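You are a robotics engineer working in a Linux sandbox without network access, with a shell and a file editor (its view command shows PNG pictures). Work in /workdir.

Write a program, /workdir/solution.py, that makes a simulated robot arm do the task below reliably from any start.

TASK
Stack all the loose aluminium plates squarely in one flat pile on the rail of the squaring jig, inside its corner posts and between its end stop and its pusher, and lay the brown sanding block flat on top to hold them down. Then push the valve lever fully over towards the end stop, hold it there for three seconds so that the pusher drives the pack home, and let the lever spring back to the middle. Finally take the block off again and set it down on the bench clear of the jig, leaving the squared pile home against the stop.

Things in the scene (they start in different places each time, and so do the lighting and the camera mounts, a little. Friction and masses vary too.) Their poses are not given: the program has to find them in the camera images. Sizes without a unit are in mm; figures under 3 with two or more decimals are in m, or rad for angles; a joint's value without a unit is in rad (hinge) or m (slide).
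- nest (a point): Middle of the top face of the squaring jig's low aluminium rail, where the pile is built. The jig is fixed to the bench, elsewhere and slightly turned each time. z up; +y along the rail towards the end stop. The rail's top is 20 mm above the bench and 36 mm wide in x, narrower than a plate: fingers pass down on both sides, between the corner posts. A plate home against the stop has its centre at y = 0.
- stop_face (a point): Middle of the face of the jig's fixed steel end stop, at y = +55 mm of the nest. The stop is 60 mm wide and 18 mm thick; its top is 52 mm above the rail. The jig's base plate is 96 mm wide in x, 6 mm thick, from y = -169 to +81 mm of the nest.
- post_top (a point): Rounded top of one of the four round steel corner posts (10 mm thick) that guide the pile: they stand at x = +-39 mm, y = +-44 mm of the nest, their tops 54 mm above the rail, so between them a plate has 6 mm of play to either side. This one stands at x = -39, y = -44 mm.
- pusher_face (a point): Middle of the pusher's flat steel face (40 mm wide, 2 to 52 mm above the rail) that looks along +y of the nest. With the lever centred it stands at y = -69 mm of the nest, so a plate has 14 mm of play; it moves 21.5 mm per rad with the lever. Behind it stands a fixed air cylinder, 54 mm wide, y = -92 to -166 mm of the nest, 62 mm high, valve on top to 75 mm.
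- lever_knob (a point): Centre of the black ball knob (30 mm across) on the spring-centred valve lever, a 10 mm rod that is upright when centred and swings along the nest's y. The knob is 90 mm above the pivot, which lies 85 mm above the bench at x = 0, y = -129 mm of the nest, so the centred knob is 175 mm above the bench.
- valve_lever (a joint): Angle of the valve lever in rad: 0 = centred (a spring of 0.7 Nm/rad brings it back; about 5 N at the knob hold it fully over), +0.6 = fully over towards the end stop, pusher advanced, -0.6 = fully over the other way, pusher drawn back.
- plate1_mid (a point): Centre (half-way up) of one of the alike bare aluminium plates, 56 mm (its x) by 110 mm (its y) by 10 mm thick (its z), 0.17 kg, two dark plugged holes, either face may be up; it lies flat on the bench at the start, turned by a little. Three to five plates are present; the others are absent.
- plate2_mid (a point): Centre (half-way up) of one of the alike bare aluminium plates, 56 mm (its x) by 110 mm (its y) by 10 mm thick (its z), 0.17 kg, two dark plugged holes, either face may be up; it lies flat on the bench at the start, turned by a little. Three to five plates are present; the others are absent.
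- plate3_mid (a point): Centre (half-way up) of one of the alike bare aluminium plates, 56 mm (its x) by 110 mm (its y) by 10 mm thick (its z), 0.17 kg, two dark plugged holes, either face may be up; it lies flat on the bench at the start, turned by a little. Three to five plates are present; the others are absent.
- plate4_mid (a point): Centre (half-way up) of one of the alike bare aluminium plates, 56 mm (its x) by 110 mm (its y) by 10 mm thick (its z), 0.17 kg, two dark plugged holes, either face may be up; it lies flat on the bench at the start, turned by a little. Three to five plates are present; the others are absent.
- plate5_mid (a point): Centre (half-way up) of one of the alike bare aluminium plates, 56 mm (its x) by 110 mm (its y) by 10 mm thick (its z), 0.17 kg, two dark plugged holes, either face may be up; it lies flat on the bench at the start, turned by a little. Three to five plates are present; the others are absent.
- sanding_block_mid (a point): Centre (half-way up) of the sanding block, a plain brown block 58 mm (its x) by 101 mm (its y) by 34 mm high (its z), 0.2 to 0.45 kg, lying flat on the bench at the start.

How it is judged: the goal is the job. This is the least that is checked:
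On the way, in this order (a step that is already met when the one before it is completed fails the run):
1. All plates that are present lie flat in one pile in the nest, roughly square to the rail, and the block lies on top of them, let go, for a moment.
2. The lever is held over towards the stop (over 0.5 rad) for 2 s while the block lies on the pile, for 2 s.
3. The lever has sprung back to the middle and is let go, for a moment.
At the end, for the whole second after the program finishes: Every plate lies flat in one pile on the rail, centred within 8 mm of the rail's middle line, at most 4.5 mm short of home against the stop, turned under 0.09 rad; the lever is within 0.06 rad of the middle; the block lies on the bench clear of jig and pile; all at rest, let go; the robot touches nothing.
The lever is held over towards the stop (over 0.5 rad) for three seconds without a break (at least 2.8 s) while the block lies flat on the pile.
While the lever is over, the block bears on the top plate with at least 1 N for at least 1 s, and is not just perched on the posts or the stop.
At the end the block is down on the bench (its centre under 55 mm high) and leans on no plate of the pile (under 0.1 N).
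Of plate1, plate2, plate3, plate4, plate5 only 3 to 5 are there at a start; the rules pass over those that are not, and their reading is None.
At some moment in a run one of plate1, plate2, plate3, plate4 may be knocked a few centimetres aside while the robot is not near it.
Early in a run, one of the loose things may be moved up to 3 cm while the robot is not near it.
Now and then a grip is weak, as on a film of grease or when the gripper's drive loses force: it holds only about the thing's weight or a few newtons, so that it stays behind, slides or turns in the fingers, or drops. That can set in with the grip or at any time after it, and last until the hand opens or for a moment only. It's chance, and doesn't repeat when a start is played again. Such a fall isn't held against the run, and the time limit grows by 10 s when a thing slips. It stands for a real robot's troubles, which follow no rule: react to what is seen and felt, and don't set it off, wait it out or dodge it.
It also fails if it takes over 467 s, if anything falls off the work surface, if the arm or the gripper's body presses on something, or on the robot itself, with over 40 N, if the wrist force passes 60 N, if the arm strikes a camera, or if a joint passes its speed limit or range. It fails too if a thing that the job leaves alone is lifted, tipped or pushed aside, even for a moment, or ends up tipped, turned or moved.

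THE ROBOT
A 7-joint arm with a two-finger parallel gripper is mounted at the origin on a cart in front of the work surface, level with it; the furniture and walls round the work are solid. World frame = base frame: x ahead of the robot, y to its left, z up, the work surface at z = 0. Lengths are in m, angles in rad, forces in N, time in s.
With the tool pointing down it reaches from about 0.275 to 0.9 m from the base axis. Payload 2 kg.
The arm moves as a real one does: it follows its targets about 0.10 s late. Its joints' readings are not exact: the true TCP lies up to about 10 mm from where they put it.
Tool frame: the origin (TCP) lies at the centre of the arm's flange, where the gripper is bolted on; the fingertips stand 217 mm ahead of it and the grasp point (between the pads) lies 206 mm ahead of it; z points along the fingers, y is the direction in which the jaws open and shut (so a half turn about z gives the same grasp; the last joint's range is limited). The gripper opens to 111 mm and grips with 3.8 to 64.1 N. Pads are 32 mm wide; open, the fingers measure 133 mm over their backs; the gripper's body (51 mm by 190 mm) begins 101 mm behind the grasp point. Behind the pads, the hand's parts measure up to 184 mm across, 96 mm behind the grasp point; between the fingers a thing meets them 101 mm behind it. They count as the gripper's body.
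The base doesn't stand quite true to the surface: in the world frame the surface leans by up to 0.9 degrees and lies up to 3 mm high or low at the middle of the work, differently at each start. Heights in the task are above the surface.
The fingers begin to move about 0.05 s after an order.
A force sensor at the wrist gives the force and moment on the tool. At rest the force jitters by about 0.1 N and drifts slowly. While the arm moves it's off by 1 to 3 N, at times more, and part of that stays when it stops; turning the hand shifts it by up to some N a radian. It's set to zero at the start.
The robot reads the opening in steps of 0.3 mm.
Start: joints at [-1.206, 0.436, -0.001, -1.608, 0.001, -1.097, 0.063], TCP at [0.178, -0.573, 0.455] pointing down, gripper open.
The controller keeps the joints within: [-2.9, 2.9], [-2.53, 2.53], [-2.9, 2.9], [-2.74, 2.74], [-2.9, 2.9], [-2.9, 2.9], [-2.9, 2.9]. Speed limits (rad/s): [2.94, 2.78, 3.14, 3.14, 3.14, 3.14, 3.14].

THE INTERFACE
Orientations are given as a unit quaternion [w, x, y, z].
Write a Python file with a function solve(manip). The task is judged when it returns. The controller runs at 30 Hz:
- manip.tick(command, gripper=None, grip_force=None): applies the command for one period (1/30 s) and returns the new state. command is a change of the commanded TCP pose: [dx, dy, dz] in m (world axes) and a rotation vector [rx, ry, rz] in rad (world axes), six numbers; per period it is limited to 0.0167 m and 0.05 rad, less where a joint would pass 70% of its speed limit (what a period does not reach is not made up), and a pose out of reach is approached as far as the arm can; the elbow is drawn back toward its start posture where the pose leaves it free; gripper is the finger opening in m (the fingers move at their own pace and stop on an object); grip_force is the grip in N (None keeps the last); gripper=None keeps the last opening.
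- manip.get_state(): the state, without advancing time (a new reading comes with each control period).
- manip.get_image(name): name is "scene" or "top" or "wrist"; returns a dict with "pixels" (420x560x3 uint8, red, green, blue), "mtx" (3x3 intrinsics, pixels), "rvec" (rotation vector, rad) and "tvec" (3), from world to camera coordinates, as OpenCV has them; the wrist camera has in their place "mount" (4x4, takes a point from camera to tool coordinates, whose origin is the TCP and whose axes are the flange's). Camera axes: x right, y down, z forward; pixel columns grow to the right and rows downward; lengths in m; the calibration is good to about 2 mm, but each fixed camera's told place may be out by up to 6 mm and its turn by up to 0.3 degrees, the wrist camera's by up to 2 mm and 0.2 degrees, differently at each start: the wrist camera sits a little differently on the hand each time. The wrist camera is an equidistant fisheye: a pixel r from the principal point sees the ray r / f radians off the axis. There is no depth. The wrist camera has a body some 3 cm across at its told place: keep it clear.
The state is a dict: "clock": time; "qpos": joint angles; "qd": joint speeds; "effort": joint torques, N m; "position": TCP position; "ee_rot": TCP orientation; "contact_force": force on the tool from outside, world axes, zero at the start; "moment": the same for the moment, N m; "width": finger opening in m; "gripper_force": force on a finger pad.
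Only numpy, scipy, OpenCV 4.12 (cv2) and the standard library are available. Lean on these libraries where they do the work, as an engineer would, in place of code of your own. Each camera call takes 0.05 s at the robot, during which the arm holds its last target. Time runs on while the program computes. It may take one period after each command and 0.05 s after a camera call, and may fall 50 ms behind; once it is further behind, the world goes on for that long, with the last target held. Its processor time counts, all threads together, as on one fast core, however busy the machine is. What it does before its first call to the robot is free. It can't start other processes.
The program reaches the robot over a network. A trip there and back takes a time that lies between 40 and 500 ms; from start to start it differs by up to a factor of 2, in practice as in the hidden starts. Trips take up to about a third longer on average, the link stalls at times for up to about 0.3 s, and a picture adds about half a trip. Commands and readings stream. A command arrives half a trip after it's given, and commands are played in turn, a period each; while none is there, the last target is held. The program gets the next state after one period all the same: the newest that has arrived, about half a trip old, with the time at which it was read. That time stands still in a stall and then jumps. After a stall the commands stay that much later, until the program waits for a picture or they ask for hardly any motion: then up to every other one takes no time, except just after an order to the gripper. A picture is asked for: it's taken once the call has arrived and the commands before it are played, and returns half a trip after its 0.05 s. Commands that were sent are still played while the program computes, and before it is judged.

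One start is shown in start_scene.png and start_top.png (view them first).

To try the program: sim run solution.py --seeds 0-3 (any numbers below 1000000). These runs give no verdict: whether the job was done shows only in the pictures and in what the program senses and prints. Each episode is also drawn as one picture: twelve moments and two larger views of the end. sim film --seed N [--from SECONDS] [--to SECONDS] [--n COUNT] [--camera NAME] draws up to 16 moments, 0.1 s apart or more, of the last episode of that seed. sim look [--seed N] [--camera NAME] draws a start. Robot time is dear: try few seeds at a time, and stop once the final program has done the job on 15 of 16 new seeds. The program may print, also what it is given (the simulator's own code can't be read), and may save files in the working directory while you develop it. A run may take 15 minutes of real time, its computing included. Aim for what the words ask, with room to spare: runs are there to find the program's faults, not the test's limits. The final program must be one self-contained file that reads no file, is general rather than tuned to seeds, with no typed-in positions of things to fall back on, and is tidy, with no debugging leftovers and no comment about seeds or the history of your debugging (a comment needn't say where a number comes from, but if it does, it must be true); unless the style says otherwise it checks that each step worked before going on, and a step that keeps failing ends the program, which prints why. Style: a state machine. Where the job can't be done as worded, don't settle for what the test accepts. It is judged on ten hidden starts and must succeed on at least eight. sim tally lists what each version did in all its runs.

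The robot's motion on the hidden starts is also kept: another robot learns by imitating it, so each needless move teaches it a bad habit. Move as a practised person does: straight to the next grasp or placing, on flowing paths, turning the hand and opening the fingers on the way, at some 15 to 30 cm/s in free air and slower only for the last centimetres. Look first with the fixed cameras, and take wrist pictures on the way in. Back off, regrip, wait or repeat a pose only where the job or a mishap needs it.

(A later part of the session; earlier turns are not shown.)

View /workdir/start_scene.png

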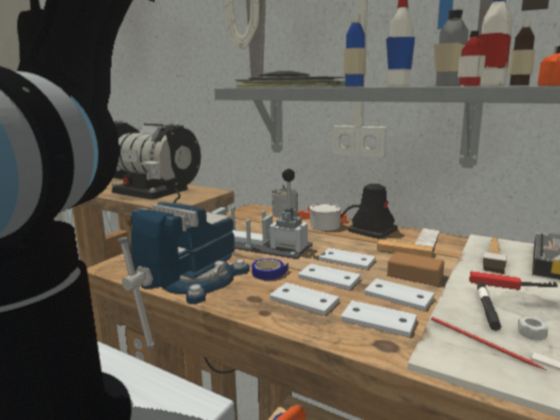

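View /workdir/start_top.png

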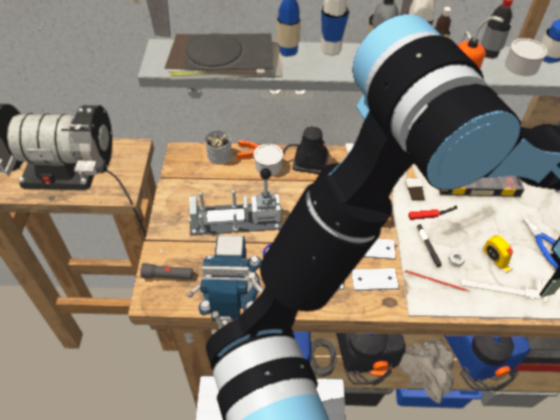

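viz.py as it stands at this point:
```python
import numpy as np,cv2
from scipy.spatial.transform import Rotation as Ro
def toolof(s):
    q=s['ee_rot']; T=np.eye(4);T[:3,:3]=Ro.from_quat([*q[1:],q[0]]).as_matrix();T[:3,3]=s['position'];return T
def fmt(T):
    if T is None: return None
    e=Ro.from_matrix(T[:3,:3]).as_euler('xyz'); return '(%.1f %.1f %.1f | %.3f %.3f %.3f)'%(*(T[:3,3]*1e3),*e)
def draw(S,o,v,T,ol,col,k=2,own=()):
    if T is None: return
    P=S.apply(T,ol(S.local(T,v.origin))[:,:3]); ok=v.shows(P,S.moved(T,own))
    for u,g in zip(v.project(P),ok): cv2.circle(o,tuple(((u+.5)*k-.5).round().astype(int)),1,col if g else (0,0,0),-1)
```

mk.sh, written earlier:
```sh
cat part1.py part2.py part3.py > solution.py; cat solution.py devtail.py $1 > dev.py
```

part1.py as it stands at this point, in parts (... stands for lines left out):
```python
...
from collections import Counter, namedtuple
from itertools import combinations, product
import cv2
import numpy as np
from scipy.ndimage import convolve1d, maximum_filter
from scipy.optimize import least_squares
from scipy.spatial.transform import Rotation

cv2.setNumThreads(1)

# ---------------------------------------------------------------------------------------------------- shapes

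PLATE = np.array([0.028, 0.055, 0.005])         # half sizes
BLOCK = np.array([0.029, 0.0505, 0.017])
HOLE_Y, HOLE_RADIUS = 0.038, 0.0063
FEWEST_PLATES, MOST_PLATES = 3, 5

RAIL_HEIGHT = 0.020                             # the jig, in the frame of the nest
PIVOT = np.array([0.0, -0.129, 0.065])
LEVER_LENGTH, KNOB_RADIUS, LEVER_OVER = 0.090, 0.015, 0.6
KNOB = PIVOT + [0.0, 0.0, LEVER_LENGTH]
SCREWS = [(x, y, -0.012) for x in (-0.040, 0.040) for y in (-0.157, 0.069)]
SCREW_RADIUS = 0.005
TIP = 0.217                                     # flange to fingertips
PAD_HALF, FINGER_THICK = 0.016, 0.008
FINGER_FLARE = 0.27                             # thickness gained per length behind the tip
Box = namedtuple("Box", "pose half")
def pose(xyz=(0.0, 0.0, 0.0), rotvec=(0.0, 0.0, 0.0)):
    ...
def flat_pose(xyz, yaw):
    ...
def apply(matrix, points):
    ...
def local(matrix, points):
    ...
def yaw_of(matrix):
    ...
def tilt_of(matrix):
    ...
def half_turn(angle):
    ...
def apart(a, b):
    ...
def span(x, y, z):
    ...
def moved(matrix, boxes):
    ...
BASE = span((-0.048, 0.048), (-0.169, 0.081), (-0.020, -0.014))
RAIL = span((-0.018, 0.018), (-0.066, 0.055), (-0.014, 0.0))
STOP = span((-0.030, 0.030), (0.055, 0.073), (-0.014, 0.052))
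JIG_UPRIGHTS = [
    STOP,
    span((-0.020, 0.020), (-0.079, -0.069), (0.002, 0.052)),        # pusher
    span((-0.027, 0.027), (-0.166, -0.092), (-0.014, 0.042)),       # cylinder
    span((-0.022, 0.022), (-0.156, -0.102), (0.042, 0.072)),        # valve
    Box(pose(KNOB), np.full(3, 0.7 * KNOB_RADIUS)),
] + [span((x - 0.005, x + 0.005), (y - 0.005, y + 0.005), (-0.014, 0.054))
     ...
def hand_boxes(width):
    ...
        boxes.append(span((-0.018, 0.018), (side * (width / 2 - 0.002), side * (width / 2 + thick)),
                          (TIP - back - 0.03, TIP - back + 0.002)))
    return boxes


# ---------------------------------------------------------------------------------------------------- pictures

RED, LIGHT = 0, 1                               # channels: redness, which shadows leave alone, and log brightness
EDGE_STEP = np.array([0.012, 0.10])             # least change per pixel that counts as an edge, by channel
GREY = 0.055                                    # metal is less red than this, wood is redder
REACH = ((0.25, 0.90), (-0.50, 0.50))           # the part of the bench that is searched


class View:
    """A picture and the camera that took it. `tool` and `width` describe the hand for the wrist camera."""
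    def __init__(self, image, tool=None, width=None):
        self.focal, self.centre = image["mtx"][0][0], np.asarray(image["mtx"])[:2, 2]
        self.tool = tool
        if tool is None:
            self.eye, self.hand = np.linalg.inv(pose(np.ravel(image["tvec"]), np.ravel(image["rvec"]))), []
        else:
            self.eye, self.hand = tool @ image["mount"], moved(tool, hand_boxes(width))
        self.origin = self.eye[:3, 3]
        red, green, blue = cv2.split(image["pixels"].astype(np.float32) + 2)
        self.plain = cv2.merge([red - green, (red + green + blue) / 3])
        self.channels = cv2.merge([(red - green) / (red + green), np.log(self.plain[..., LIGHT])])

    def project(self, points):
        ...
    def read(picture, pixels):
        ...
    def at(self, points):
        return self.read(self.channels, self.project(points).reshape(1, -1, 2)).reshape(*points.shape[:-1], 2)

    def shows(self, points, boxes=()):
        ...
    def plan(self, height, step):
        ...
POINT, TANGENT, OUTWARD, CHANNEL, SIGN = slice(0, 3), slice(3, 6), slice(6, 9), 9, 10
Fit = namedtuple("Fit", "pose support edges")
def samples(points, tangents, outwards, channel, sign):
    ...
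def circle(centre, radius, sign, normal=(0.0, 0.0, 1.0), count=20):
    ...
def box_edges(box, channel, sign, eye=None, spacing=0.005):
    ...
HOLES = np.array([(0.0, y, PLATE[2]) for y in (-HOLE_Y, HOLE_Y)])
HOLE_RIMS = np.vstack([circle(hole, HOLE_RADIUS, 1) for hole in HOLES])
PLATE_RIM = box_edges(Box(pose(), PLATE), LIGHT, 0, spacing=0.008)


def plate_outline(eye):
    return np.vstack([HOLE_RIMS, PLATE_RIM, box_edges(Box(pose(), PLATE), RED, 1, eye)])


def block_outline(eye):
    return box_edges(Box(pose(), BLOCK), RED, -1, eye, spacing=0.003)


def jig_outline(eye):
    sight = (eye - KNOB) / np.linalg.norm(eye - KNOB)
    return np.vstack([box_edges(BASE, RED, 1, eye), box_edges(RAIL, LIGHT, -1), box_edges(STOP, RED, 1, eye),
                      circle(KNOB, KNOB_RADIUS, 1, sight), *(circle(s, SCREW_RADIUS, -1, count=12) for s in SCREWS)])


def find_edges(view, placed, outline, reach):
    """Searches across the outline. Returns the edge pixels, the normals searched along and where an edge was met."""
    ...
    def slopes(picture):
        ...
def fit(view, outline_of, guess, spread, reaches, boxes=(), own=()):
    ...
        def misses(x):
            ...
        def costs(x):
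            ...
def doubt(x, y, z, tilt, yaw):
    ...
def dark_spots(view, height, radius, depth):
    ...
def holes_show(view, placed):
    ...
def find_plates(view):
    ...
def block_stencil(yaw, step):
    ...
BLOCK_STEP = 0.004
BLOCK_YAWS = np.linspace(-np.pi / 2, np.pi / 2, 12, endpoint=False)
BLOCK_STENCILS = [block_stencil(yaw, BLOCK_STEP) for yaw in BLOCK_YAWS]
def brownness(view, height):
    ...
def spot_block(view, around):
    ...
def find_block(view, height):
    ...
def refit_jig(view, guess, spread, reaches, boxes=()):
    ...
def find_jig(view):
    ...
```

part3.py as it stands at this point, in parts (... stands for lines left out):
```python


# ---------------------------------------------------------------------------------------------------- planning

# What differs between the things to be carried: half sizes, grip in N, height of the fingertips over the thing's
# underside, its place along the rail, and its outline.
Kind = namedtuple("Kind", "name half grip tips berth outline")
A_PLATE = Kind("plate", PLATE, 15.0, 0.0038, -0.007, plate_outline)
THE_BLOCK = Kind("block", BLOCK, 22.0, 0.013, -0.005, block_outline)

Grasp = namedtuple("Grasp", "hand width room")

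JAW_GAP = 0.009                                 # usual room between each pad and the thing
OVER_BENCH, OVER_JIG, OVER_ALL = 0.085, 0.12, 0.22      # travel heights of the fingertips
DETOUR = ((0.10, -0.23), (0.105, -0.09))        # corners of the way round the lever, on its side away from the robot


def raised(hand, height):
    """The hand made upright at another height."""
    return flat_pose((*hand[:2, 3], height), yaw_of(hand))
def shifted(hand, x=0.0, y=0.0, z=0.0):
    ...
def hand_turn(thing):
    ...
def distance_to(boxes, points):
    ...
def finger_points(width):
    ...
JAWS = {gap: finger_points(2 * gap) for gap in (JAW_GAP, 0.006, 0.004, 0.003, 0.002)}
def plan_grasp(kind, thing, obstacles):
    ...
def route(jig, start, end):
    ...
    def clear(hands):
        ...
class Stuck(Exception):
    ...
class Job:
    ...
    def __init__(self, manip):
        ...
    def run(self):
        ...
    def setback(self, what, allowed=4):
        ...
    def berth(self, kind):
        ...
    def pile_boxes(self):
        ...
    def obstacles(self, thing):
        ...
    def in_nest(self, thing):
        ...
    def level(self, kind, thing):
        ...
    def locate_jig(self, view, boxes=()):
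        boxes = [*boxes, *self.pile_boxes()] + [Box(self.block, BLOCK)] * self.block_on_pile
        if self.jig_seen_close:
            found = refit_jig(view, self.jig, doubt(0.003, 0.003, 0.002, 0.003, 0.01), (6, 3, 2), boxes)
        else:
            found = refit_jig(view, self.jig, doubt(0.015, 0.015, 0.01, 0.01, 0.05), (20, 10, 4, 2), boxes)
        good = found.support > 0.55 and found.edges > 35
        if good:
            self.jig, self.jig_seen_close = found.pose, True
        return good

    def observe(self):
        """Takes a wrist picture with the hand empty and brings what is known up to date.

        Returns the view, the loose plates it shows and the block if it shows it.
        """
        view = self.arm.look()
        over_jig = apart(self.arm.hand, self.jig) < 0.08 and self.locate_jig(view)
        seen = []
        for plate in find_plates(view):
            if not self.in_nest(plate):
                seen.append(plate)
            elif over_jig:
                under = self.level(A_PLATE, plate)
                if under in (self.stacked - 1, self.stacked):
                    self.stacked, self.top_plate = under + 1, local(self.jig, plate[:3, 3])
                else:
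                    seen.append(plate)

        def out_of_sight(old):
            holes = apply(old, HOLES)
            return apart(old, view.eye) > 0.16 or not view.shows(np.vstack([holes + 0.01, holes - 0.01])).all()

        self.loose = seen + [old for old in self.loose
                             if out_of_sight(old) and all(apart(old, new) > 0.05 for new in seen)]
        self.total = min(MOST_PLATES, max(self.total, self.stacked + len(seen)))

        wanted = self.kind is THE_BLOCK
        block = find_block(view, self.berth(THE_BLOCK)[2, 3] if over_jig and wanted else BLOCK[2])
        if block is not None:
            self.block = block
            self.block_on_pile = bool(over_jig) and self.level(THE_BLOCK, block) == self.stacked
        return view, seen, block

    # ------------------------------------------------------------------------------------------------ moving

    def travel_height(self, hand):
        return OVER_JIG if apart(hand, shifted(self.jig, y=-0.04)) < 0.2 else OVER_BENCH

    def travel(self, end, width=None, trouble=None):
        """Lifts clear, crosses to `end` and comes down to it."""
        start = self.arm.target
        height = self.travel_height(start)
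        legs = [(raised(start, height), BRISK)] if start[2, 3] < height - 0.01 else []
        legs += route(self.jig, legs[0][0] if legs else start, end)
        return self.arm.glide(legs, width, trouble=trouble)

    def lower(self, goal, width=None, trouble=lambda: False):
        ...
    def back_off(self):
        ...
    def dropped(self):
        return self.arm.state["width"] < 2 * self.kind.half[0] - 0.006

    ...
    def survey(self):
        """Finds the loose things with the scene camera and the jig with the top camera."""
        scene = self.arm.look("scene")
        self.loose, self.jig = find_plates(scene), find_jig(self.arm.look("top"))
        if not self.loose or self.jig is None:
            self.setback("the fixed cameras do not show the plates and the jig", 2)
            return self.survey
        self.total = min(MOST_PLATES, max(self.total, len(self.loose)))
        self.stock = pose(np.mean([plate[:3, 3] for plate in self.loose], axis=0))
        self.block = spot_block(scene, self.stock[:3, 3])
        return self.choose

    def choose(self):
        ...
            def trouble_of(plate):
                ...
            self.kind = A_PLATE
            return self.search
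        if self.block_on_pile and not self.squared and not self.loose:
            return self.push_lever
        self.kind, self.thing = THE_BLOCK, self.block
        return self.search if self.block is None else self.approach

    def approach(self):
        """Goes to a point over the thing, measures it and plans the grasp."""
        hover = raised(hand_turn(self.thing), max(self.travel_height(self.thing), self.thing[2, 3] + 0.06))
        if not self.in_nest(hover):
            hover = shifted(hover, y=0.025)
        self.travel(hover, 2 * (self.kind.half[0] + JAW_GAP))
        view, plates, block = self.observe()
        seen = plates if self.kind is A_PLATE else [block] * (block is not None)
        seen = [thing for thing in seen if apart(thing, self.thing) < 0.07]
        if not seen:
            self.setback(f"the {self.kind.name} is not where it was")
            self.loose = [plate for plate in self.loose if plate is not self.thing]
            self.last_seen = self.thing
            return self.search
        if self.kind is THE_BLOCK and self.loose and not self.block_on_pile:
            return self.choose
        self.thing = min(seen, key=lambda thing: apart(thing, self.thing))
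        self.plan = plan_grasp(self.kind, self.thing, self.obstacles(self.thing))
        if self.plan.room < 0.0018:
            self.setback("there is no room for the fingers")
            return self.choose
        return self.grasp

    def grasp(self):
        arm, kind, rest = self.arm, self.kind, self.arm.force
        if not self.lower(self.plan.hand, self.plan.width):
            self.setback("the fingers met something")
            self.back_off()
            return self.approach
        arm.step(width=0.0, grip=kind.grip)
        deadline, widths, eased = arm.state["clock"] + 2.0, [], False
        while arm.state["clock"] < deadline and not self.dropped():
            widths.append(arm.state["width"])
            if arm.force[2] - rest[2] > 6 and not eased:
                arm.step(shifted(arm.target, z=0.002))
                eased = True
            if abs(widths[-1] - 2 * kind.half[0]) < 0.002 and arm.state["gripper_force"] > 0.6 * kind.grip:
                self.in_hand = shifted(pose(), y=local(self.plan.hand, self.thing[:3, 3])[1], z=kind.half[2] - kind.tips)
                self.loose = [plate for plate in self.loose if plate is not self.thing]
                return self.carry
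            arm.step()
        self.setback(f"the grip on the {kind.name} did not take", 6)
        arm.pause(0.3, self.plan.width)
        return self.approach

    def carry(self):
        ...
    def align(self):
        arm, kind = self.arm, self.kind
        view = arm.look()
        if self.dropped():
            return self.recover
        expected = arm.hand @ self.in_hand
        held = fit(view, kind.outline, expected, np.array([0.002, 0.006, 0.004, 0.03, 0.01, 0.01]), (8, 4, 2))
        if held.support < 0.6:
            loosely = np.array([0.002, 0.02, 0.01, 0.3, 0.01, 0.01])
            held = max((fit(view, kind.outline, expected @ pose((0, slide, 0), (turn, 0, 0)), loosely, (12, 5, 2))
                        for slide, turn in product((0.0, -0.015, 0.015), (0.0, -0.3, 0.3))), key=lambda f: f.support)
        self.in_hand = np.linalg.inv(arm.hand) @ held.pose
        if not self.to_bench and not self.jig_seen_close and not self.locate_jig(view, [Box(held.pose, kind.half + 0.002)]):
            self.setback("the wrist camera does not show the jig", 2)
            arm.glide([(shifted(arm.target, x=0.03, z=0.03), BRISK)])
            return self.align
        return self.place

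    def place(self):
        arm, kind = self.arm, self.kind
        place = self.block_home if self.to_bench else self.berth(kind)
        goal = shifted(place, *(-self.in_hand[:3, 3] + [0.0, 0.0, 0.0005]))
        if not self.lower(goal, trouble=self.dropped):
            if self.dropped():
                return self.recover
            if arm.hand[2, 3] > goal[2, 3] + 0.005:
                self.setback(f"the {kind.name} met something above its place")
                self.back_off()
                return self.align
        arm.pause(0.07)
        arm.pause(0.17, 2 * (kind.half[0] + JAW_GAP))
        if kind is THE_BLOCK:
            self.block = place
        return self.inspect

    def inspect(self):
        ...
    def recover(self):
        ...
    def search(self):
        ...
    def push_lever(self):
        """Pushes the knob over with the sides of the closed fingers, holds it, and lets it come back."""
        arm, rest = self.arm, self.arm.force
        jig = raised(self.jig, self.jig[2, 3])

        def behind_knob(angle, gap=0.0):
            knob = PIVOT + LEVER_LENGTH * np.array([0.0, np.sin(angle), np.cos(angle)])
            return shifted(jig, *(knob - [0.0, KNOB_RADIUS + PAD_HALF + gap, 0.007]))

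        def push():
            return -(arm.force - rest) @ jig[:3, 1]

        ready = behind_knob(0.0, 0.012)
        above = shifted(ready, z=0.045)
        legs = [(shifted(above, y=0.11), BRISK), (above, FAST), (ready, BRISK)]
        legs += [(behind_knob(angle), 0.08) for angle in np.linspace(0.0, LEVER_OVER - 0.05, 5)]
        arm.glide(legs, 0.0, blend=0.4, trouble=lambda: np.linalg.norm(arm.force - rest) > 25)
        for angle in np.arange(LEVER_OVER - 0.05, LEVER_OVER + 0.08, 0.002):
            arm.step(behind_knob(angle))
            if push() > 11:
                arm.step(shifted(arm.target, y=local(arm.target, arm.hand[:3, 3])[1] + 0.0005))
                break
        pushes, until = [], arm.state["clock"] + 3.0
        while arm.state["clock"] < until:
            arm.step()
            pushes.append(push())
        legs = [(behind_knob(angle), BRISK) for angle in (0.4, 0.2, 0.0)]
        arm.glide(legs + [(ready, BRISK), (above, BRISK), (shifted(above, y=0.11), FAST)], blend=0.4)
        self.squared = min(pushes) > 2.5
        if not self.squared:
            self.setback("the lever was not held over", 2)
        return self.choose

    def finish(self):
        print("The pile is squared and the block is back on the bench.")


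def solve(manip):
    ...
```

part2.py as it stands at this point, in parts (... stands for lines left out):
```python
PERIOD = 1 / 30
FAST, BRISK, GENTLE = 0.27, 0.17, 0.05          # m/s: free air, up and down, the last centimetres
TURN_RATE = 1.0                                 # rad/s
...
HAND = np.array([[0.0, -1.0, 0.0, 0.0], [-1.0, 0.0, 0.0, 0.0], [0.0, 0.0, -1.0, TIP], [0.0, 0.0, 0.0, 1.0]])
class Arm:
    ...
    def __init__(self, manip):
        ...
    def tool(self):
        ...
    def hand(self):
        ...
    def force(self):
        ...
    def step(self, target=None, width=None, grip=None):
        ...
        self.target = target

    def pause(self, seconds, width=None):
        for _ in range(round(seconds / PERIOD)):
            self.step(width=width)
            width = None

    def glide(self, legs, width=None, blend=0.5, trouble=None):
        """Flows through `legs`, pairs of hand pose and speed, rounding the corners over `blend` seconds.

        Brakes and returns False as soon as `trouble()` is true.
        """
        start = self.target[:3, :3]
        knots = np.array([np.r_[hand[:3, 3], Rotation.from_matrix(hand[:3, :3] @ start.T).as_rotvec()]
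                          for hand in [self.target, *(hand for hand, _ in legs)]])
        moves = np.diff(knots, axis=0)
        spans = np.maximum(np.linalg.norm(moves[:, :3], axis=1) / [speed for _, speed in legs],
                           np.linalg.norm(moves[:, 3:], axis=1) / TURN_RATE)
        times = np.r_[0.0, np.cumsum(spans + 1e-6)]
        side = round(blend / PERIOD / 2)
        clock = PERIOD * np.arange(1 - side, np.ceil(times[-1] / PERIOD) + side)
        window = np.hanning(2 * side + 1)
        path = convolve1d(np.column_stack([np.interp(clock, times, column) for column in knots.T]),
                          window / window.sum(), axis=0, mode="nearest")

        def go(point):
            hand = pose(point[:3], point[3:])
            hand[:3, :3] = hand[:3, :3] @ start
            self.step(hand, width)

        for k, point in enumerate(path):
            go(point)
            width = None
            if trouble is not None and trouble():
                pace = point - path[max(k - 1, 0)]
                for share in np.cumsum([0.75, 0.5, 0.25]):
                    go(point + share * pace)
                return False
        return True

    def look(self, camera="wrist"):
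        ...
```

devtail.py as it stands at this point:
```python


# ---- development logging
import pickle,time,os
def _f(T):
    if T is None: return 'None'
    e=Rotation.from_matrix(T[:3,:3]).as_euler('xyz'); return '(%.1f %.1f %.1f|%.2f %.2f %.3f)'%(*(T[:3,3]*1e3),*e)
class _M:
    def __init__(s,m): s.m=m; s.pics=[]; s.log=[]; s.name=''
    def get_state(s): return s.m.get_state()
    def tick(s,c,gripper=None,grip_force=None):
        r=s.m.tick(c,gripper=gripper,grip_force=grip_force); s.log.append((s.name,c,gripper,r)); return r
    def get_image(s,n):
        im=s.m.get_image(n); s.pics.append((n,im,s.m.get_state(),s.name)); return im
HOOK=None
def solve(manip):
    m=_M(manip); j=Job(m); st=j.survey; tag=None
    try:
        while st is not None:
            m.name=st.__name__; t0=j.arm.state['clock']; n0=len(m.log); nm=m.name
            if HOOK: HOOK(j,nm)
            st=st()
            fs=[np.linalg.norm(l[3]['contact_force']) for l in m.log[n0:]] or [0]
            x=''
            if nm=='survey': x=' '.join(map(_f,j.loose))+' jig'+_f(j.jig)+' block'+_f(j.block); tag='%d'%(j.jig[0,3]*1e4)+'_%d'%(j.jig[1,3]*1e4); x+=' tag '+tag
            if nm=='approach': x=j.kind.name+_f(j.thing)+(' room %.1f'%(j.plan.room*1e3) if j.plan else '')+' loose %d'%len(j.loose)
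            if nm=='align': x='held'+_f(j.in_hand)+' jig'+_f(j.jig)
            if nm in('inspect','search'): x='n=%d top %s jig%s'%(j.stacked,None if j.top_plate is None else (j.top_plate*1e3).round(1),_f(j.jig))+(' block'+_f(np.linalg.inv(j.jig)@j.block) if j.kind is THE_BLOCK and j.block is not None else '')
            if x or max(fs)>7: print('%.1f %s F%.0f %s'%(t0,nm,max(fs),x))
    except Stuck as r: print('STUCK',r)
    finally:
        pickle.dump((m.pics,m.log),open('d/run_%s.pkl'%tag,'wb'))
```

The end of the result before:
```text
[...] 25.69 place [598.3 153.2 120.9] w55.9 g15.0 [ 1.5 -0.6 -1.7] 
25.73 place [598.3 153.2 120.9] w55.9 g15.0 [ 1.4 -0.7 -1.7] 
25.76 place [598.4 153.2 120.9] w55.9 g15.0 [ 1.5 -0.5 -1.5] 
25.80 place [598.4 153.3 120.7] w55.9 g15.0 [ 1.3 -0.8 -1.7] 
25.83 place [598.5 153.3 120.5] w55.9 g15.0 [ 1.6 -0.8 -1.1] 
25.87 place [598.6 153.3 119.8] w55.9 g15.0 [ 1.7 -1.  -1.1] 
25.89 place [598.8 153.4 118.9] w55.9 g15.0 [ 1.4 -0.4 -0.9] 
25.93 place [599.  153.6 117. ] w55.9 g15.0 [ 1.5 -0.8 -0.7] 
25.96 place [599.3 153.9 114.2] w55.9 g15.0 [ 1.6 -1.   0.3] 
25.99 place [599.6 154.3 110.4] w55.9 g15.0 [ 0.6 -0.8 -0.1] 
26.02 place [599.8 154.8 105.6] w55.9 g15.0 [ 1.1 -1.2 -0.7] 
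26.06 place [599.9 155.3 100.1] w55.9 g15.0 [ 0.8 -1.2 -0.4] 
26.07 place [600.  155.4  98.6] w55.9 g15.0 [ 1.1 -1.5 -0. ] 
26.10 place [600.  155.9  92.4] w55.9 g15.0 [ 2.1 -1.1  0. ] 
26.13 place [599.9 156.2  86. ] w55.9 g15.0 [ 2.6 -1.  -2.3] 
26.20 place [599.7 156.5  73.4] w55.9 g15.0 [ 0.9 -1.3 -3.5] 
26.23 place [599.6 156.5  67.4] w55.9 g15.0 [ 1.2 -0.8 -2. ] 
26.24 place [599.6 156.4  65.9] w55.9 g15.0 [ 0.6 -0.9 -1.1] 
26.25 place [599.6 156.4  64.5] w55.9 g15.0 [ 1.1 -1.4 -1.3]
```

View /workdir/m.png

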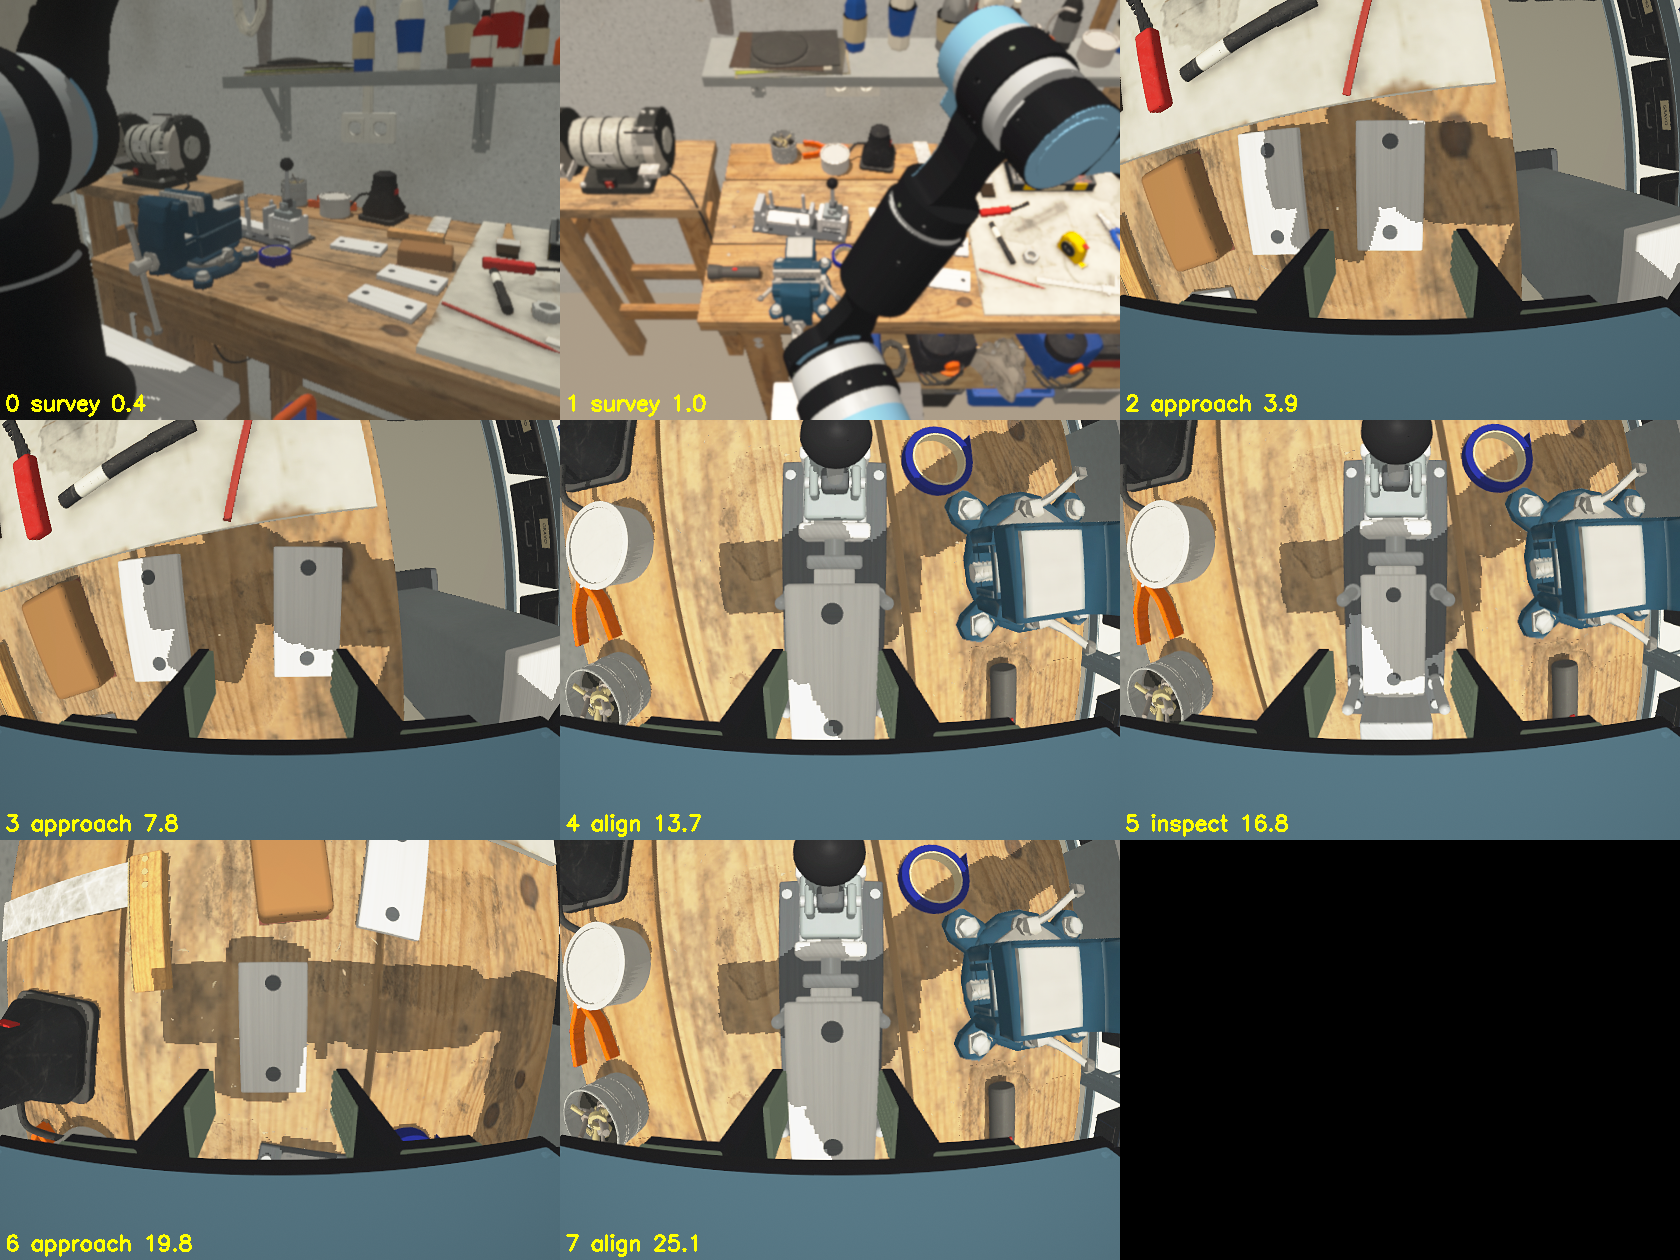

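```bash
cd /workdir; cat > t6.py <<'E'
import pickle,sys,solution as S
from viz import *
for tag,jig in (('6009_1599',S.flat_pose([.5994,.1605,.0251],-.155)),('5820_1995',S.flat_pose([.5968,.1914,.0197],.125))):
  pics,log=pickle.load(open('d/run_%s.pkl'%tag,'rb')); n=0;out=[]
  for i,(c,im,s,nm) in enumerate(pics):
    if c!='wrist': continue
    v=S.View(im,toolof(s),s['width']); hand=v.tool@S.HAND
    if nm=='align' and s['width']<.057:
        g=hand@S.pose((0,0,.0012)); h=S.fit(v,lambda e:np.vstack([S.HOLE_RIMS,S.PLATE_RIM]),g,np.array([.002,.006,.003,.02,.01,.01]),(6,3,2))
        j=S.refit_jig(v,jig,S.doubt(.003,.003,.004,.01,.01),(6,3,2),[S.Box(h.pose,S.PLATE+.002)])
        ih=np.linalg.inv(hand)@h.pose; zc=j.pose[2,3]+n*.01+.005-ih[2,3]; n+=1
        L=[l[3] for l in log if s['clock']<l[3]['clock']<s['clock']+2.3]; z=np.array([l['position'][2]-.217 for l in L]); f=np.array([l['contact_force'][2] for l in L])
        print(i,fmt(ih),h[1:],fmt(j.pose),j[1:],'pred %.1f min z %.1f'%(zc*1e3,z.min()*1e3),'contact',(z[f>5][:1]*1e3).round(1),f.max().round())
    elif s['clock']>46 and len(out)<4:
        o=cv2.resize(im['pixels'][...,::-1],None,fx=4,fy=4,interpolation=cv2.INTER_CUBIC); b=S.find_block(v,hand[2,3]+.004 if nm=='align' else .08 if hand[1,3]>0 else .017); draw(S,o,v,b,S.block_outline,(255,0,0),4); out.append(o[400:1300,800:1350])
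cv2.imwrite('m.png',np.hstack(out))
E
python3 t6.py
```

View /workdir/m.png

```text
4 (-1.1 0.6 0.7 | -0.001 -0.001 0.004) (np.float64(0.8148148148148148), np.int64(44)) (600.5 160.7 26.4 | 0.018 -0.015 -0.156) (np.float64(0.8666666666666667), np.int64(91)) pred 30.6 min z 27.5 contact [32.6] 32.0
7 (-1.1 -0.5 1.5 | 0.003 0.000 0.001) (np.float64(0.8333333333333334), np.int64(45)) (601.5 160.1 27.1 | 0.019 -0.018 -0.155) (np.float64(0.8137254901960784), np.int64(83)) pred 40.6 min z 64.5 contact [] 0.0
3 (0.9 0.9 0.9 | 0.004 0.000 -0.002) (np.float64(0.9636363636363636), np.int64(53)) (598.2 192.0 21.4 | 0.009 -0.003 0.125) (np.float64(0.9090909090909091), np.int64(100)) pred 25.5 min z 26.0 contact [] 2.0
6 (0.9 0.1 0.4 | 0.004 0.000 0.002) (np.float64(0.9090909090909091), np.int64(50)) (597.6 191.7 20.9 | 0.007 -0.003 0.125) (np.float64(0.9056603773584906), np.int64(96)) pred 35.5 min z 36.3 contact [36.4] 17.0
9 (0.8 -0.8 0.3 | 0.005 0.000 0.002) (np.float64(0.9824561403508771), np.int64(56)) (597.9 192.2 21.5 | 0.009 -0.003 0.125) (np.float64(0.8773584905660378), np.int64(93)) pred 46.3 min z 45.8 contact [46.4] 29.0
12 (0.9 -0.0 0.4 | 0.002 -0.000 0.002) (np.float64(0.8909090909090909), np.int64(49)) (597.8 191.9 21.7 | 0.008 -0.004 0.125) (np.float64(0.8773584905660378), np.int64(93)) pred 56.3 min z 55.2 contact [56.5] 30.0
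```

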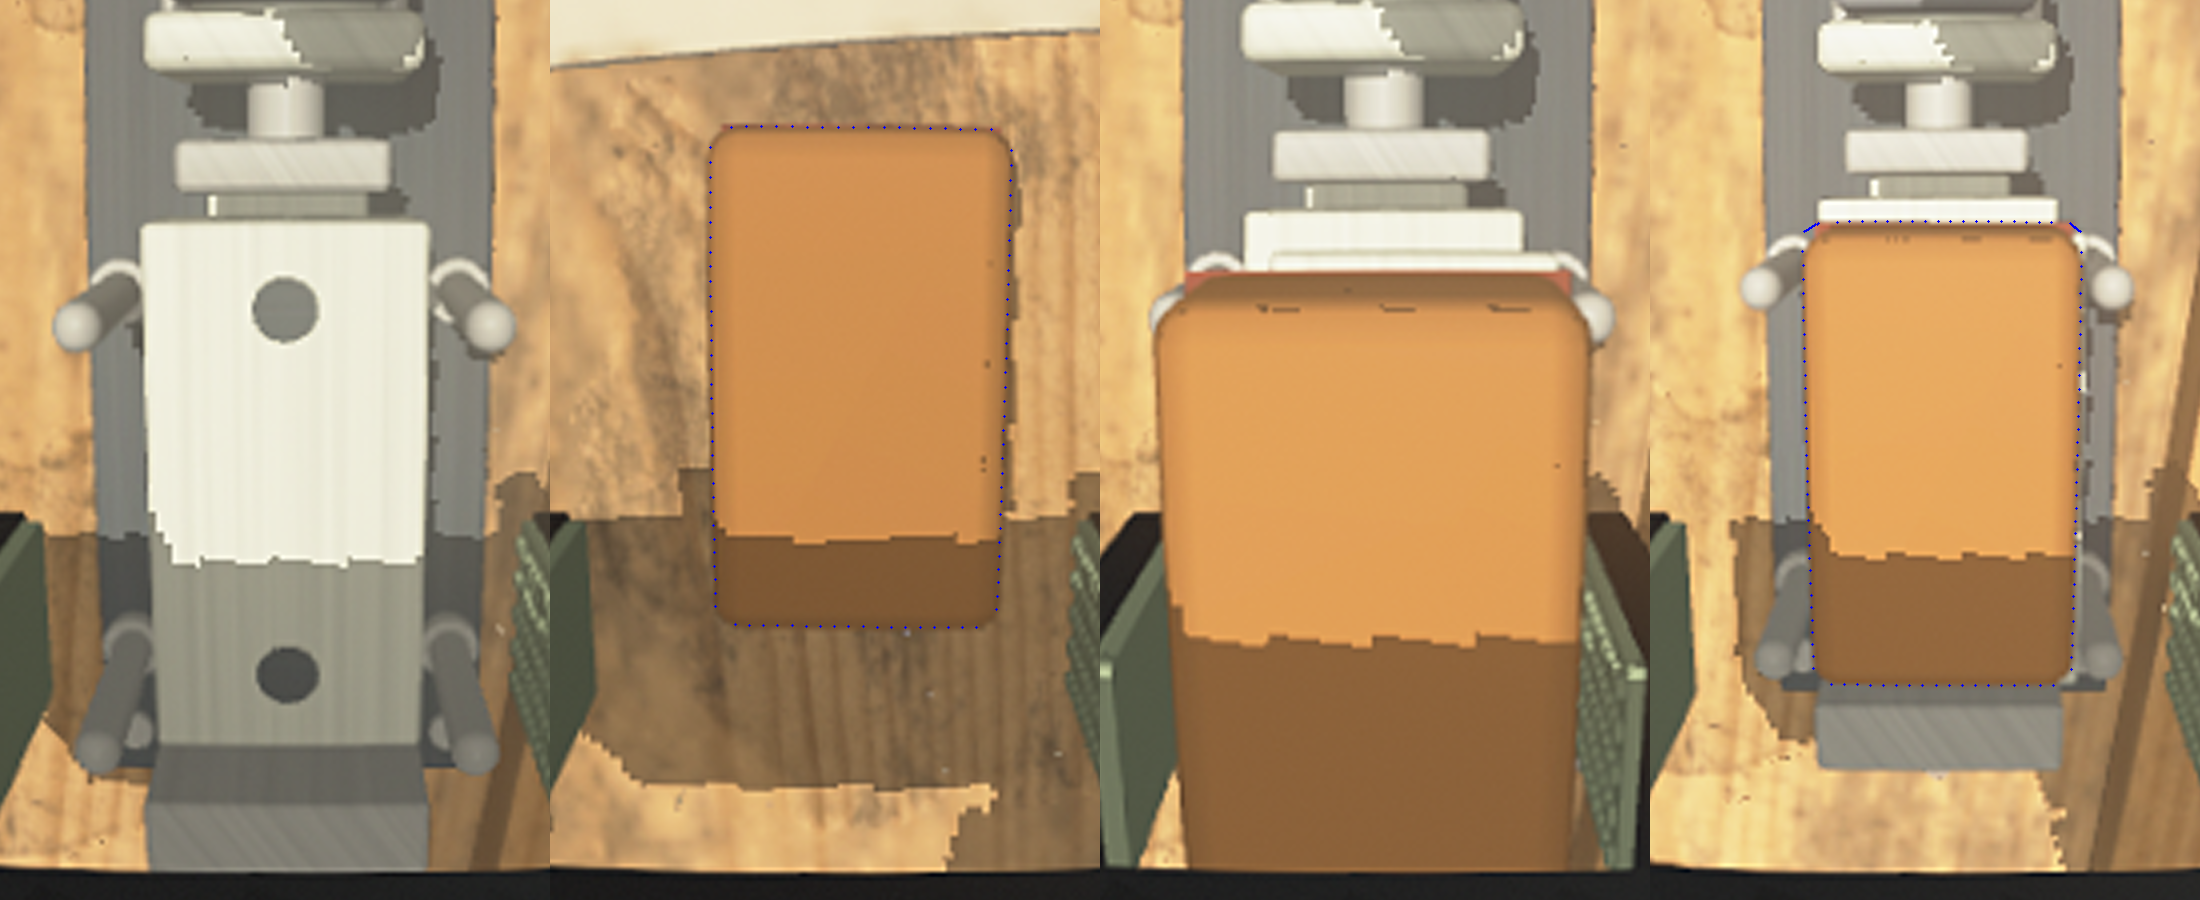

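```bash
cd /workdir; cat > ed.py <<'E'
def sub(f,*pairs):
    s=open(f).read()
    for a,b in pairs:
        assert s.count(a)==1,(s.count(a),a)
        s=s.replace(a,b)
    open(f,'w').write(s)
def between(f,a,b,new):
    s=open(f).read(); i=s.index(a); j=s.index(b,i); open(f,'w').write(s[:i]+new+s[j:])
E
python3 - <<'E'
from ed import *
sub('part1.py',
("RED, LIGHT = 0, 1                               # channels: redness, which shadows leave alone, and log brightness\nEDGE_STEP = np.array([0.012, 0.10])             # least",
 "# Channels for finding edges: redness, which shadows leave alone, for metal on wood; log brightness; and redness\n# again for the block, whose shaded rounded rim shows in nothing else.\nRED, LIGHT, BROWN = 0, 1, 2\nEDGE_STEP = np.array([0.012, 0.10, 0.012])      # least"),
("""        self.plain = cv2.merge([red - green, (red + green + blue) / 3])
        self.channels = cv2.merge([(red - green) / (red + green), np.log(self.plain[..., LIGHT])])""",
"""        redness, light = (red - green) / (red + green), (red + green + blue) / 3
        self.plain = cv2.merge([red - green, light, redness])
        self.channels = cv2.merge([redness, np.log(light), redness])"""),
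("reshape(*points.shape[:-1], 2)","reshape(*points.shape[:-1], 3)"),
("+ 1e-3\n    shift","+ 1e-6\n    shift"),
("    return box_edges(Box(pose(), BLOCK), RED, -1, eye, spacing=0.003)","    below_rounding = Box(pose((0, 0, -BLOCK_ROUNDING / 2)), BLOCK - [0, 0, BLOCK_ROUNDING / 2])\n    return box_edges(below_rounding, BROWN, -1, eye, spacing=0.003)"),
("HOLE_Y, HOLE_RADIUS =","BLOCK_ROUNDING = 0.006                          # radius of the block's upper edges\nHOLE_Y, HOLE_RADIUS ="),
("def block_outline(eye):",'''def plate_face(eye):
    """A plate's outline where metal, not wood, lies behind it."""
    return np.vstack([HOLE_RIMS, PLATE_RIM])


def block_outline(eye):'''),
("""def jig_outline(eye):
    sight = (eye - KNOB) / np.linalg.norm(eye - KNOB)
""","""def knob_outline(eye):
    return circle(KNOB, KNOB_RADIUS, 1, (eye - KNOB) / np.linalg.norm(eye - KNOB), count=30)


def jig_outline(eye):
"""),
("circle(KNOB, KNOB_RADIUS, 1, sight), *","knob_outline(eye), *"),
)
sub('part3.py',
('PLATE, 15.0, 0.0038, -0.007, plate_outline','PLATE, 12.0, 0.0038, -0.007, plate_face'),
('BLOCK, 22.0','BLOCK, 20.0'),
("and its outline.","and its outline when held."),
("OVER_BENCH, OVER_JIG","SQUEEZE = 0.008                                 # the jaws are sent this much narrower than the thing\nLET_GO_GAP = 0.0025                             # the arm is stiff, so things are let go just short of pressing\nOVER_BENCH, OVER_JIG"),
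("""    turned = max(abs(half_turn(yaw_of(hand) - yaw_of(jig))) for hand in (start, end) if apart(hand, jig) < 0.3) > 0.6 \\
        if min(apart(start, jig), apart(end, jig)) < 0.3 else False
""","""    turned = any(apart(hand, jig) < 0.3 and abs(yaw_of(hand) - yaw_of(jig)) > 0.7 for hand in (start, end))
"""),
("doubt(0.003, 0.003, 0.002, 0.003, 0.01)","doubt(0.003, 0.003, 0.004, 0.005, 0.01)"),
("""                else:
                    seen.append(plate)
""","""                else:
                    seen.append(plate)
                    self.stacked = min(self.stacked, max(0, int(local(self.jig, plate[:3, 3])[2] / (2 * PLATE[2]))))
"""),
("< 2 * self.kind.half[0] - 0.006","< 2 * self.kind.half[0] - SQUEEZE / 2"),
("arm.step(width=0.0, grip=kind.grip)","arm.step(width=2 * kind.half[0] - SQUEEZE, grip=kind.grip)"),
("""        if not self.to_bench and not self.jig_seen_close and not self.locate_jig(view, [Box(held.pose, kind.half + 0.002)]):
""","""        if not (self.to_bench or self.locate_jig(view, [Box(held.pose, kind.half + 0.002)]) or self.jig_seen_close):
"""),
("np.array([0.002, 0.006, 0.004, 0.03, 0.01, 0.01]), (8, 4, 2))","np.array([0.002, 0.006, 0.003, 0.02, 0.01, 0.01]), (6, 3, 2))"),
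("        self.in_hand = np.linalg.inv(arm.hand) @ held.pose\n","""        highest = self.in_hand[2, 3] + 0.002         # a slip can only let the thing down
        self.in_hand = np.linalg.inv(arm.hand) @ held.pose
        self.in_hand[2, 3] = min(self.in_hand[2, 3], highest)
"""),
("[0.0, 0.0, 0.0005]","[0.0, 0.0, LET_GO_GAP]"),
)
between('part3.py','    def approach(self):','        seen = plates if','''    def approach(self):
        self.travel(self.viewpoint(self.thing), 2 * (self.kind.half[0] + JAW_GAP))
        return self.measure

    def measure(self):
        """Measures the thing from just above it and plans the grasp."""
        view, plates, block = self.observe()
        if self.squared and self.block_on_pile:
            knob = fit(view, knob_outline, self.jig, doubt(0.001, 0.01, 0.001, 0.001, 0.001), (12, 3))
            if knob.support < 0.6 or apart(knob.pose, self.jig) > 0.005:
                self.setback("the lever is not back in the middle", 2)
                return self.push_lever
''')
sub('part3.py',
("    def travel(self, end,",'''    def viewpoint(self, thing):
        """Where the hand stops over a thing; on the bench a little aside, so that the fingers do not hide it."""
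        hover = raised(hand_turn(thing), max(self.travel_height(thing), thing[2, 3] + 0.05))
        return hover if self.in_nest(hover) else shifted(hover, y=0.025)

    def travel(self, end,'''),
("""        arm.glide(legs + [(ready, BRISK), (above, BRISK), (shifted(above, y=0.11), FAST)], blend=0.4)
""","""        legs += [(ready, BRISK), (above, BRISK), (shifted(above, y=0.11), FAST), (self.viewpoint(self.block), BRISK)]
        arm.glide(legs, blend=0.4)
"""),
("""            self.setback("the lever was not held over", 2)
        return self.choose
""","""            self.setback("the lever was not held over", 2)
            return self.push_lever
        self.thing = self.block
        return self.measure
"""),
("""        print("The pile is squared and the block is back on the bench.")
""",'''        """Sees with the top camera that the pile is home against the stop."""
        view = self.arm.look("top")
        jig = refit_jig(view, self.jig_from_top, doubt(0.002, 0.002, 0.001, 0.002, 0.01), (2, 2), self.pile_boxes()).pose
        home = shifted(jig, y=-0.003, z=(2 * self.stacked - 1) * PLATE[2])
        top = fit(view, plate_face, home, doubt(0.004, 0.006, 0.0003, 0.002, 0.04), (3, 2), moved(jig, JIG_UPRIGHTS))
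        short = -local(jig, top.pose[:3, 3])[1]
        print("top",top[1:],local(jig, top.pose[:3, 3]),holes_show(view,top.pose))
        if top.support < 0.5 or short > 0.0045:
            self.setback("the pile is not home", 1)
            self.squared = False
            return self.choose
        print(f"Done: {self.stacked} plates, {1000 * short:.1f} mm short of the stop; the block is on the bench.")
        return None
'''),
("        self.stock = pose(","        self.jig_from_top = self.jig\n        self.stock = pose("),
)
sub('part2.py',("    def glide(self, legs, width=None, blend=0.5, trouble=None):","    def glide(self, legs, width=None, blend=0.5, trouble=None, width_after=0):"),
("        Brakes and returns","        The fingers are sent to `width` once `width_after` legs are done. Brakes and returns"),
("""        def go(point):
""","""        def go(point, width=None):
"""),
("""            go(point)
            width = None
""","""            go(point, width if k == order_at else None)
"""),
("        window = np.hanning","        order_at = np.searchsorted(clock, times[width_after]) if width_after else 0\n        window = np.hanning"))
sub('part3.py',("        arm.glide(legs, blend=0.4)\n","        arm.glide(legs, 2 * (BLOCK[0] + JAW_GAP), blend=0.4, width_after=5)\n"))
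sub('devtail.py',("if nm=='approach'","if nm=='measure'"))
E
sh mk.sh; sim run dev.py --seeds 0-3
```

```text
seed 0: ran (72.05 s, 0.55 s of it while the program computed)
  peaks (forces smoothed over 0.04 s; joint_speed as a share of its limit): {'wrist_N': 23.03, 'joint_speed': 0.25}
  printed:
    0.0 survey F0 (512.0 -263.8 5.2|0.01 0.00 -0.111) (410.6 -252.6 5.3|0.01 0.00 -0.164) (613.2 -121.6 5.3|0.01 -0.00 0.038) jig(600.9 160.0 20.0|0.00 0.00 -0.149) block(638.0 -252.0 17.0|0.00 0.00 0.000) tag 6008_1599
    3.2 measure F3 plate(411.3 -258.0 8.7|-0.00 -0.00 -0.176) room 9.0 loose 3
    9.1 align F4 held(-1.1 2.6 1.2|0.00 -0.00 0.007) jig(600.5 160.8 26.5|0.02 -0.02 -0.156)
    11.1 inspect F3 n=1 top [ 1.  -7.   6.3] jig(599.3 160.5 25.1|0.02 -0.01 -0.155)
    15.1 measure F1 plate(613.7 -124.0 9.0|0.00 -0.00 0.038) room 9.0 loose 2
    20.3 align F3 held(-1.1 -0.6 2.2|0.00 -0.00 0.001) jig(600.6 160.4 26.5|0.02 -0.02 -0.156)
    22.1 inspect F4 n=2 top [ 1.7 -7.1 17.1] jig(598.7 160.2 24.4|0.02 -0.01 -0.155)
    26.8 measure F3 plate(513.6 -266.5 9.3|0.00 -0.00 -0.112) room 6.2 loose 1
    32.8 align F3 held(-1.1 -0.4 1.8|0.00 -0.00 0.001) jig(600.3 160.9 26.7|0.02 -0.01 -0.156)
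    34.7 inspect F3 n=3 top [ 1.1 -6.5 27.1] jig(599.2 160.4 24.6|0.02 -0.01 -0.155)
    39.3 measure F1 block(605.6 -265.7 19.8|-0.00 -0.00 0.143) room 9.0 loose 0
    42.5 s: the block slipped from the fingers
    43.3 measure F2 block(603.0 -266.5 22.1|-0.00 -0.00 0.143) room 9.0 loose 0
    49.0 align F4 held(-1.0 1.1 2.5|-0.00 -0.00 0.000) jig(600.8 160.2 26.4|0.02 -0.02 -0.156)
    50.7 inspect F7 n=3 top [ 1.1 -6.5 27.1] jig(599.4 161.1 24.8|0.02 -0.01 -0.154) block(1.9 -4.7 48.0|-0.02 0.01 -0.001)
    52.4 push_lever F24 
    61.3 measure F2 block(602.1 161.1 76.9|-0.00 -0.00 -0.155) room 9.0 loose 0
    66.6 align F3 held(-1.0 0.0 1.8|0.00 -0.00 0.001) jig(601.0 160.8 27.6|0.02 -0.02 -0.155)
    68.5 inspect F4 n=3 top [ 1.1 -6.5 27.1] jig(601.0 160.8 27.6|0.02 -0.02 -0.155) block(69.3 -422.1 -1.5|-0.02 0.02 0.296)
    top (np.float64(0.6329113924050633), np.int64(50)) [-0.00049048 -0.00183157  0.02499855] 0.675
    Done: 3 plates, 1.8 mm short of the stop; the block is on the bench.
seed 1: ran (77.03 s, 1.1 s of it while the program computed)
  peaks (forces smoothed over 0.04 s; joint_speed as a share of its limit): {'wrist_N': 19.02, 'joint_speed': 0.23}
  printed:
    0.0 survey F0 (407.9 -124.4 4.6|-0.00 0.01 -0.080) (405.6 -256.6 4.4|-0.00 0.01 -0.034) (607.9 -118.3 4.4|-0.00 0.00 0.142) (504.7 -252.6 4.3|-0.00 0.01 -0.021) jig(582.1 199.5 19.5|0.00 0.00 0.143) block(618.0 -256.0 17.0|0.00 0.00 0.000) tag 5820_1995
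    3.0 measure F1 plate(408.7 -262.8 8.2|-0.00 0.00 -0.042) room 9.0 loose 4
    8.8 align F4 held(0.9 0.9 1.0|0.00 0.00 -0.003) jig(598.2 192.1 21.1|0.01 -0.00 0.125)
    10.7 inspect F2 n=1 top [ 1.  -6.8  5.3] jig(596.6 191.4 19.8|0.01 -0.00 0.125)
    14.7 measure F2 plate(619.8 -119.6 6.4|-0.00 -0.00 0.145) room 9.0 loose 3
    19.8 align F4 held(0.9 0.1 0.4|0.00 0.00 0.002) jig(597.7 191.8 21.3|0.01 -0.00 0.125)
    21.6 inspect F2 n=2 top [ 0.8 -6.9 15.4] jig(596.7 191.3 19.5|0.01 -0.00 0.125)
    25.9 measure F1 plate(414.3 -127.0 8.5|-0.00 0.00 -0.085) room 9.0 loose 2
    31.2 align F3 held(0.8 -0.3 0.3|0.01 0.00 0.000) jig(597.7 192.1 21.7|0.01 -0.00 0.124)
    32.9 inspect F3 n=3 top [ 0.8 -6.9 26.4] jig(596.6 191.3 19.3|0.01 0.00 0.125)
    37.4 measure F2 plate(511.0 -257.5 8.5|-0.00 -0.00 -0.022) room 9.0 loose 1
    42.9 align F3 held(0.9 0.1 0.3|0.00 -0.00 0.003) jig(597.9 192.0 22.0|0.01 -0.00 0.125)
    44.6 inspect F2 n=4 top [ 0.6 -6.8 35.8] jig(596.5 191.2 19.1|0.01 0.00 0.125)
    49.1 measure F2 block(615.9 -264.2 19.1|0.00 0.00 -0.080) room 9.0 loose 0
    54.6 align F6 held(0.9 0.0 3.5|-0.00 -0.00 0.003) jig(598.2 191.4 20.4|0.01 -0.00 0.125)
    56.1 inspect F4 n=4 top [ 0.6 -6.8 35.8] jig(596.9 191.7 19.1|0.01 0.00 0.125) block(0.7 -5.0 57.8|-0.01 -0.00 0.002)
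    57.6 push_lever F20 
    66.7 measure F2 block(599.4 186.0 80.4|-0.00 -0.00 0.127) room 9.0 loose 0
    72.0 align F4 held(0.9 0.6 2.4|0.01 -0.00 0.002) jig(598.3 191.2 21.1|0.01 -0.00 0.125)
    73.7 inspect F4 n=4 top [ 0.6 -6.8 35.8] jig(598.3 191.2 21.1|0.01 -0.00 0.125) block(-39.2 -454.3 -0.2|-0.01 0.00 -0.201)
    top (np.float64(0.9285714285714286), np.int64(78)) [-0.00763102 -0.00140879  0.03496742] 1.0
    Done: 4 plates, 1.4 mm short of the stop; the block is on the bench.
seed 2: stopped at 47.84 s: the force at the wrist passed 60 N (47.84 s, 0.48 s of it while the program computed)
  peaks (forces smoothed over 0.04 s; joint_speed as a share of its limit): {'wrist_N': 67.56, 'joint_speed': 0.25}
  printed:
    0.0 survey F0 (590.4 -254.5 4.6|0.00 0.00 0.069) (393.9 -116.2 4.8|0.00 0.00 0.026) (492.6 -252.2 4.7|0.00 0.01 -0.163) (394.6 -251.6 4.4|-0.00 0.01 -0.134) jig(587.8 164.5 20.0|0.00 0.00 -0.125) block(598.0 -112.0 17.0|0.00 0.00 0.000) tag 5877_1645
    3.3 measure F2 plate(409.0 -258.9 3.3|0.00 -0.00 -0.129) room 9.0 loose 4
    9.4 align F2 held(-0.9 1.1 1.7|-0.00 -0.00 0.002) jig(587.2 162.6 23.4|0.02 -0.01 -0.136)
    11.5 inspect F3 n=1 top [ 0.4 -6.2  6.1] jig(586.0 162.2 21.8|0.02 -0.01 -0.135)
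    15.8 measure F2 plate(409.4 -119.3 5.1|0.00 -0.00 0.031) room 9.0 loose 3
    21.4 align F2 held(-1.0 -1.0 1.3|-0.00 0.00 -0.004) jig(587.6 163.0 23.9|0.02 -0.02 -0.134)
    25.0 s: the plate does not sit on the pile
    23.4 inspect F2 n=1 top [ 0.4 -6.2  6.1] jig(586.5 162.2 23.0|0.02 -0.01 -0.135)
    27.9 measure F1 plate(609.7 -260.9 5.1|0.00 -0.00 0.078) room 9.0 loose 2
    31.5 s: the plate slipped from the fingers
    32.3 measure F2 plate(607.0 -261.6 6.2|0.00 -0.00 0.076) room 9.0 loose 2
    38.2 align F2 held(-1.0 0.2 0.2|-0.01 0.00 -0.003) jig(587.2 163.1 24.1|0.02 -0.01 -0.135)
    39.1 place F23 
    41.8 s: the plate does not sit on the pile
    40.3 inspect F59 n=1 top [ 0.4 -6.2  6.1] jig(585.3 161.9 21.2|0.02 -0.01 -0.134)
    42.4 measure F1 plate(590.6 156.3 49.3|-0.00 0.00 -0.134) room 9.0 loose 2
    45.8 align F2 held(-1.0 -0.1 3.0|-0.00 0.00 -0.000) jig(586.3 162.1 22.5|0.02 -0.01 -0.136)
seed 3: stopped at 1.36 s: the program stopped with an error, or used up its computing time (1.36 s, 0.05 s of it while the program computed)
  peaks (forces smoothed over 0.04 s; joint_speed as a share of its limit): {'wrist_N': 0.02, 'joint_speed': 0.0}
  printed:
    Traceback (most recent call last):
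      File "/workdir/dev.py", line 978, in solve
        if nm=='survey': x=' '.join(map(_f,j.loose))+' jig'+_f(j.jig)+' block'+_f(j.block); tag='%d'%(j.jig[0,3]*1e4)+'_%d'%(j.jig[1,3]*1e4); x+=' tag '+tag
                                                                                                      ~~~~~^^^^^
    TypeError: 'NoneType' object is not subscriptable
    0.0 s: the fixed cameras do not show the plates and the jig
seed 0 drawn, picture: /workdir/pics/film_13_0.png
seed 1 drawn, picture: /workdir/pics/film_13_1.png
seed 2 drawn, picture: /workdir/pics/film_13_2.png
4 run
```

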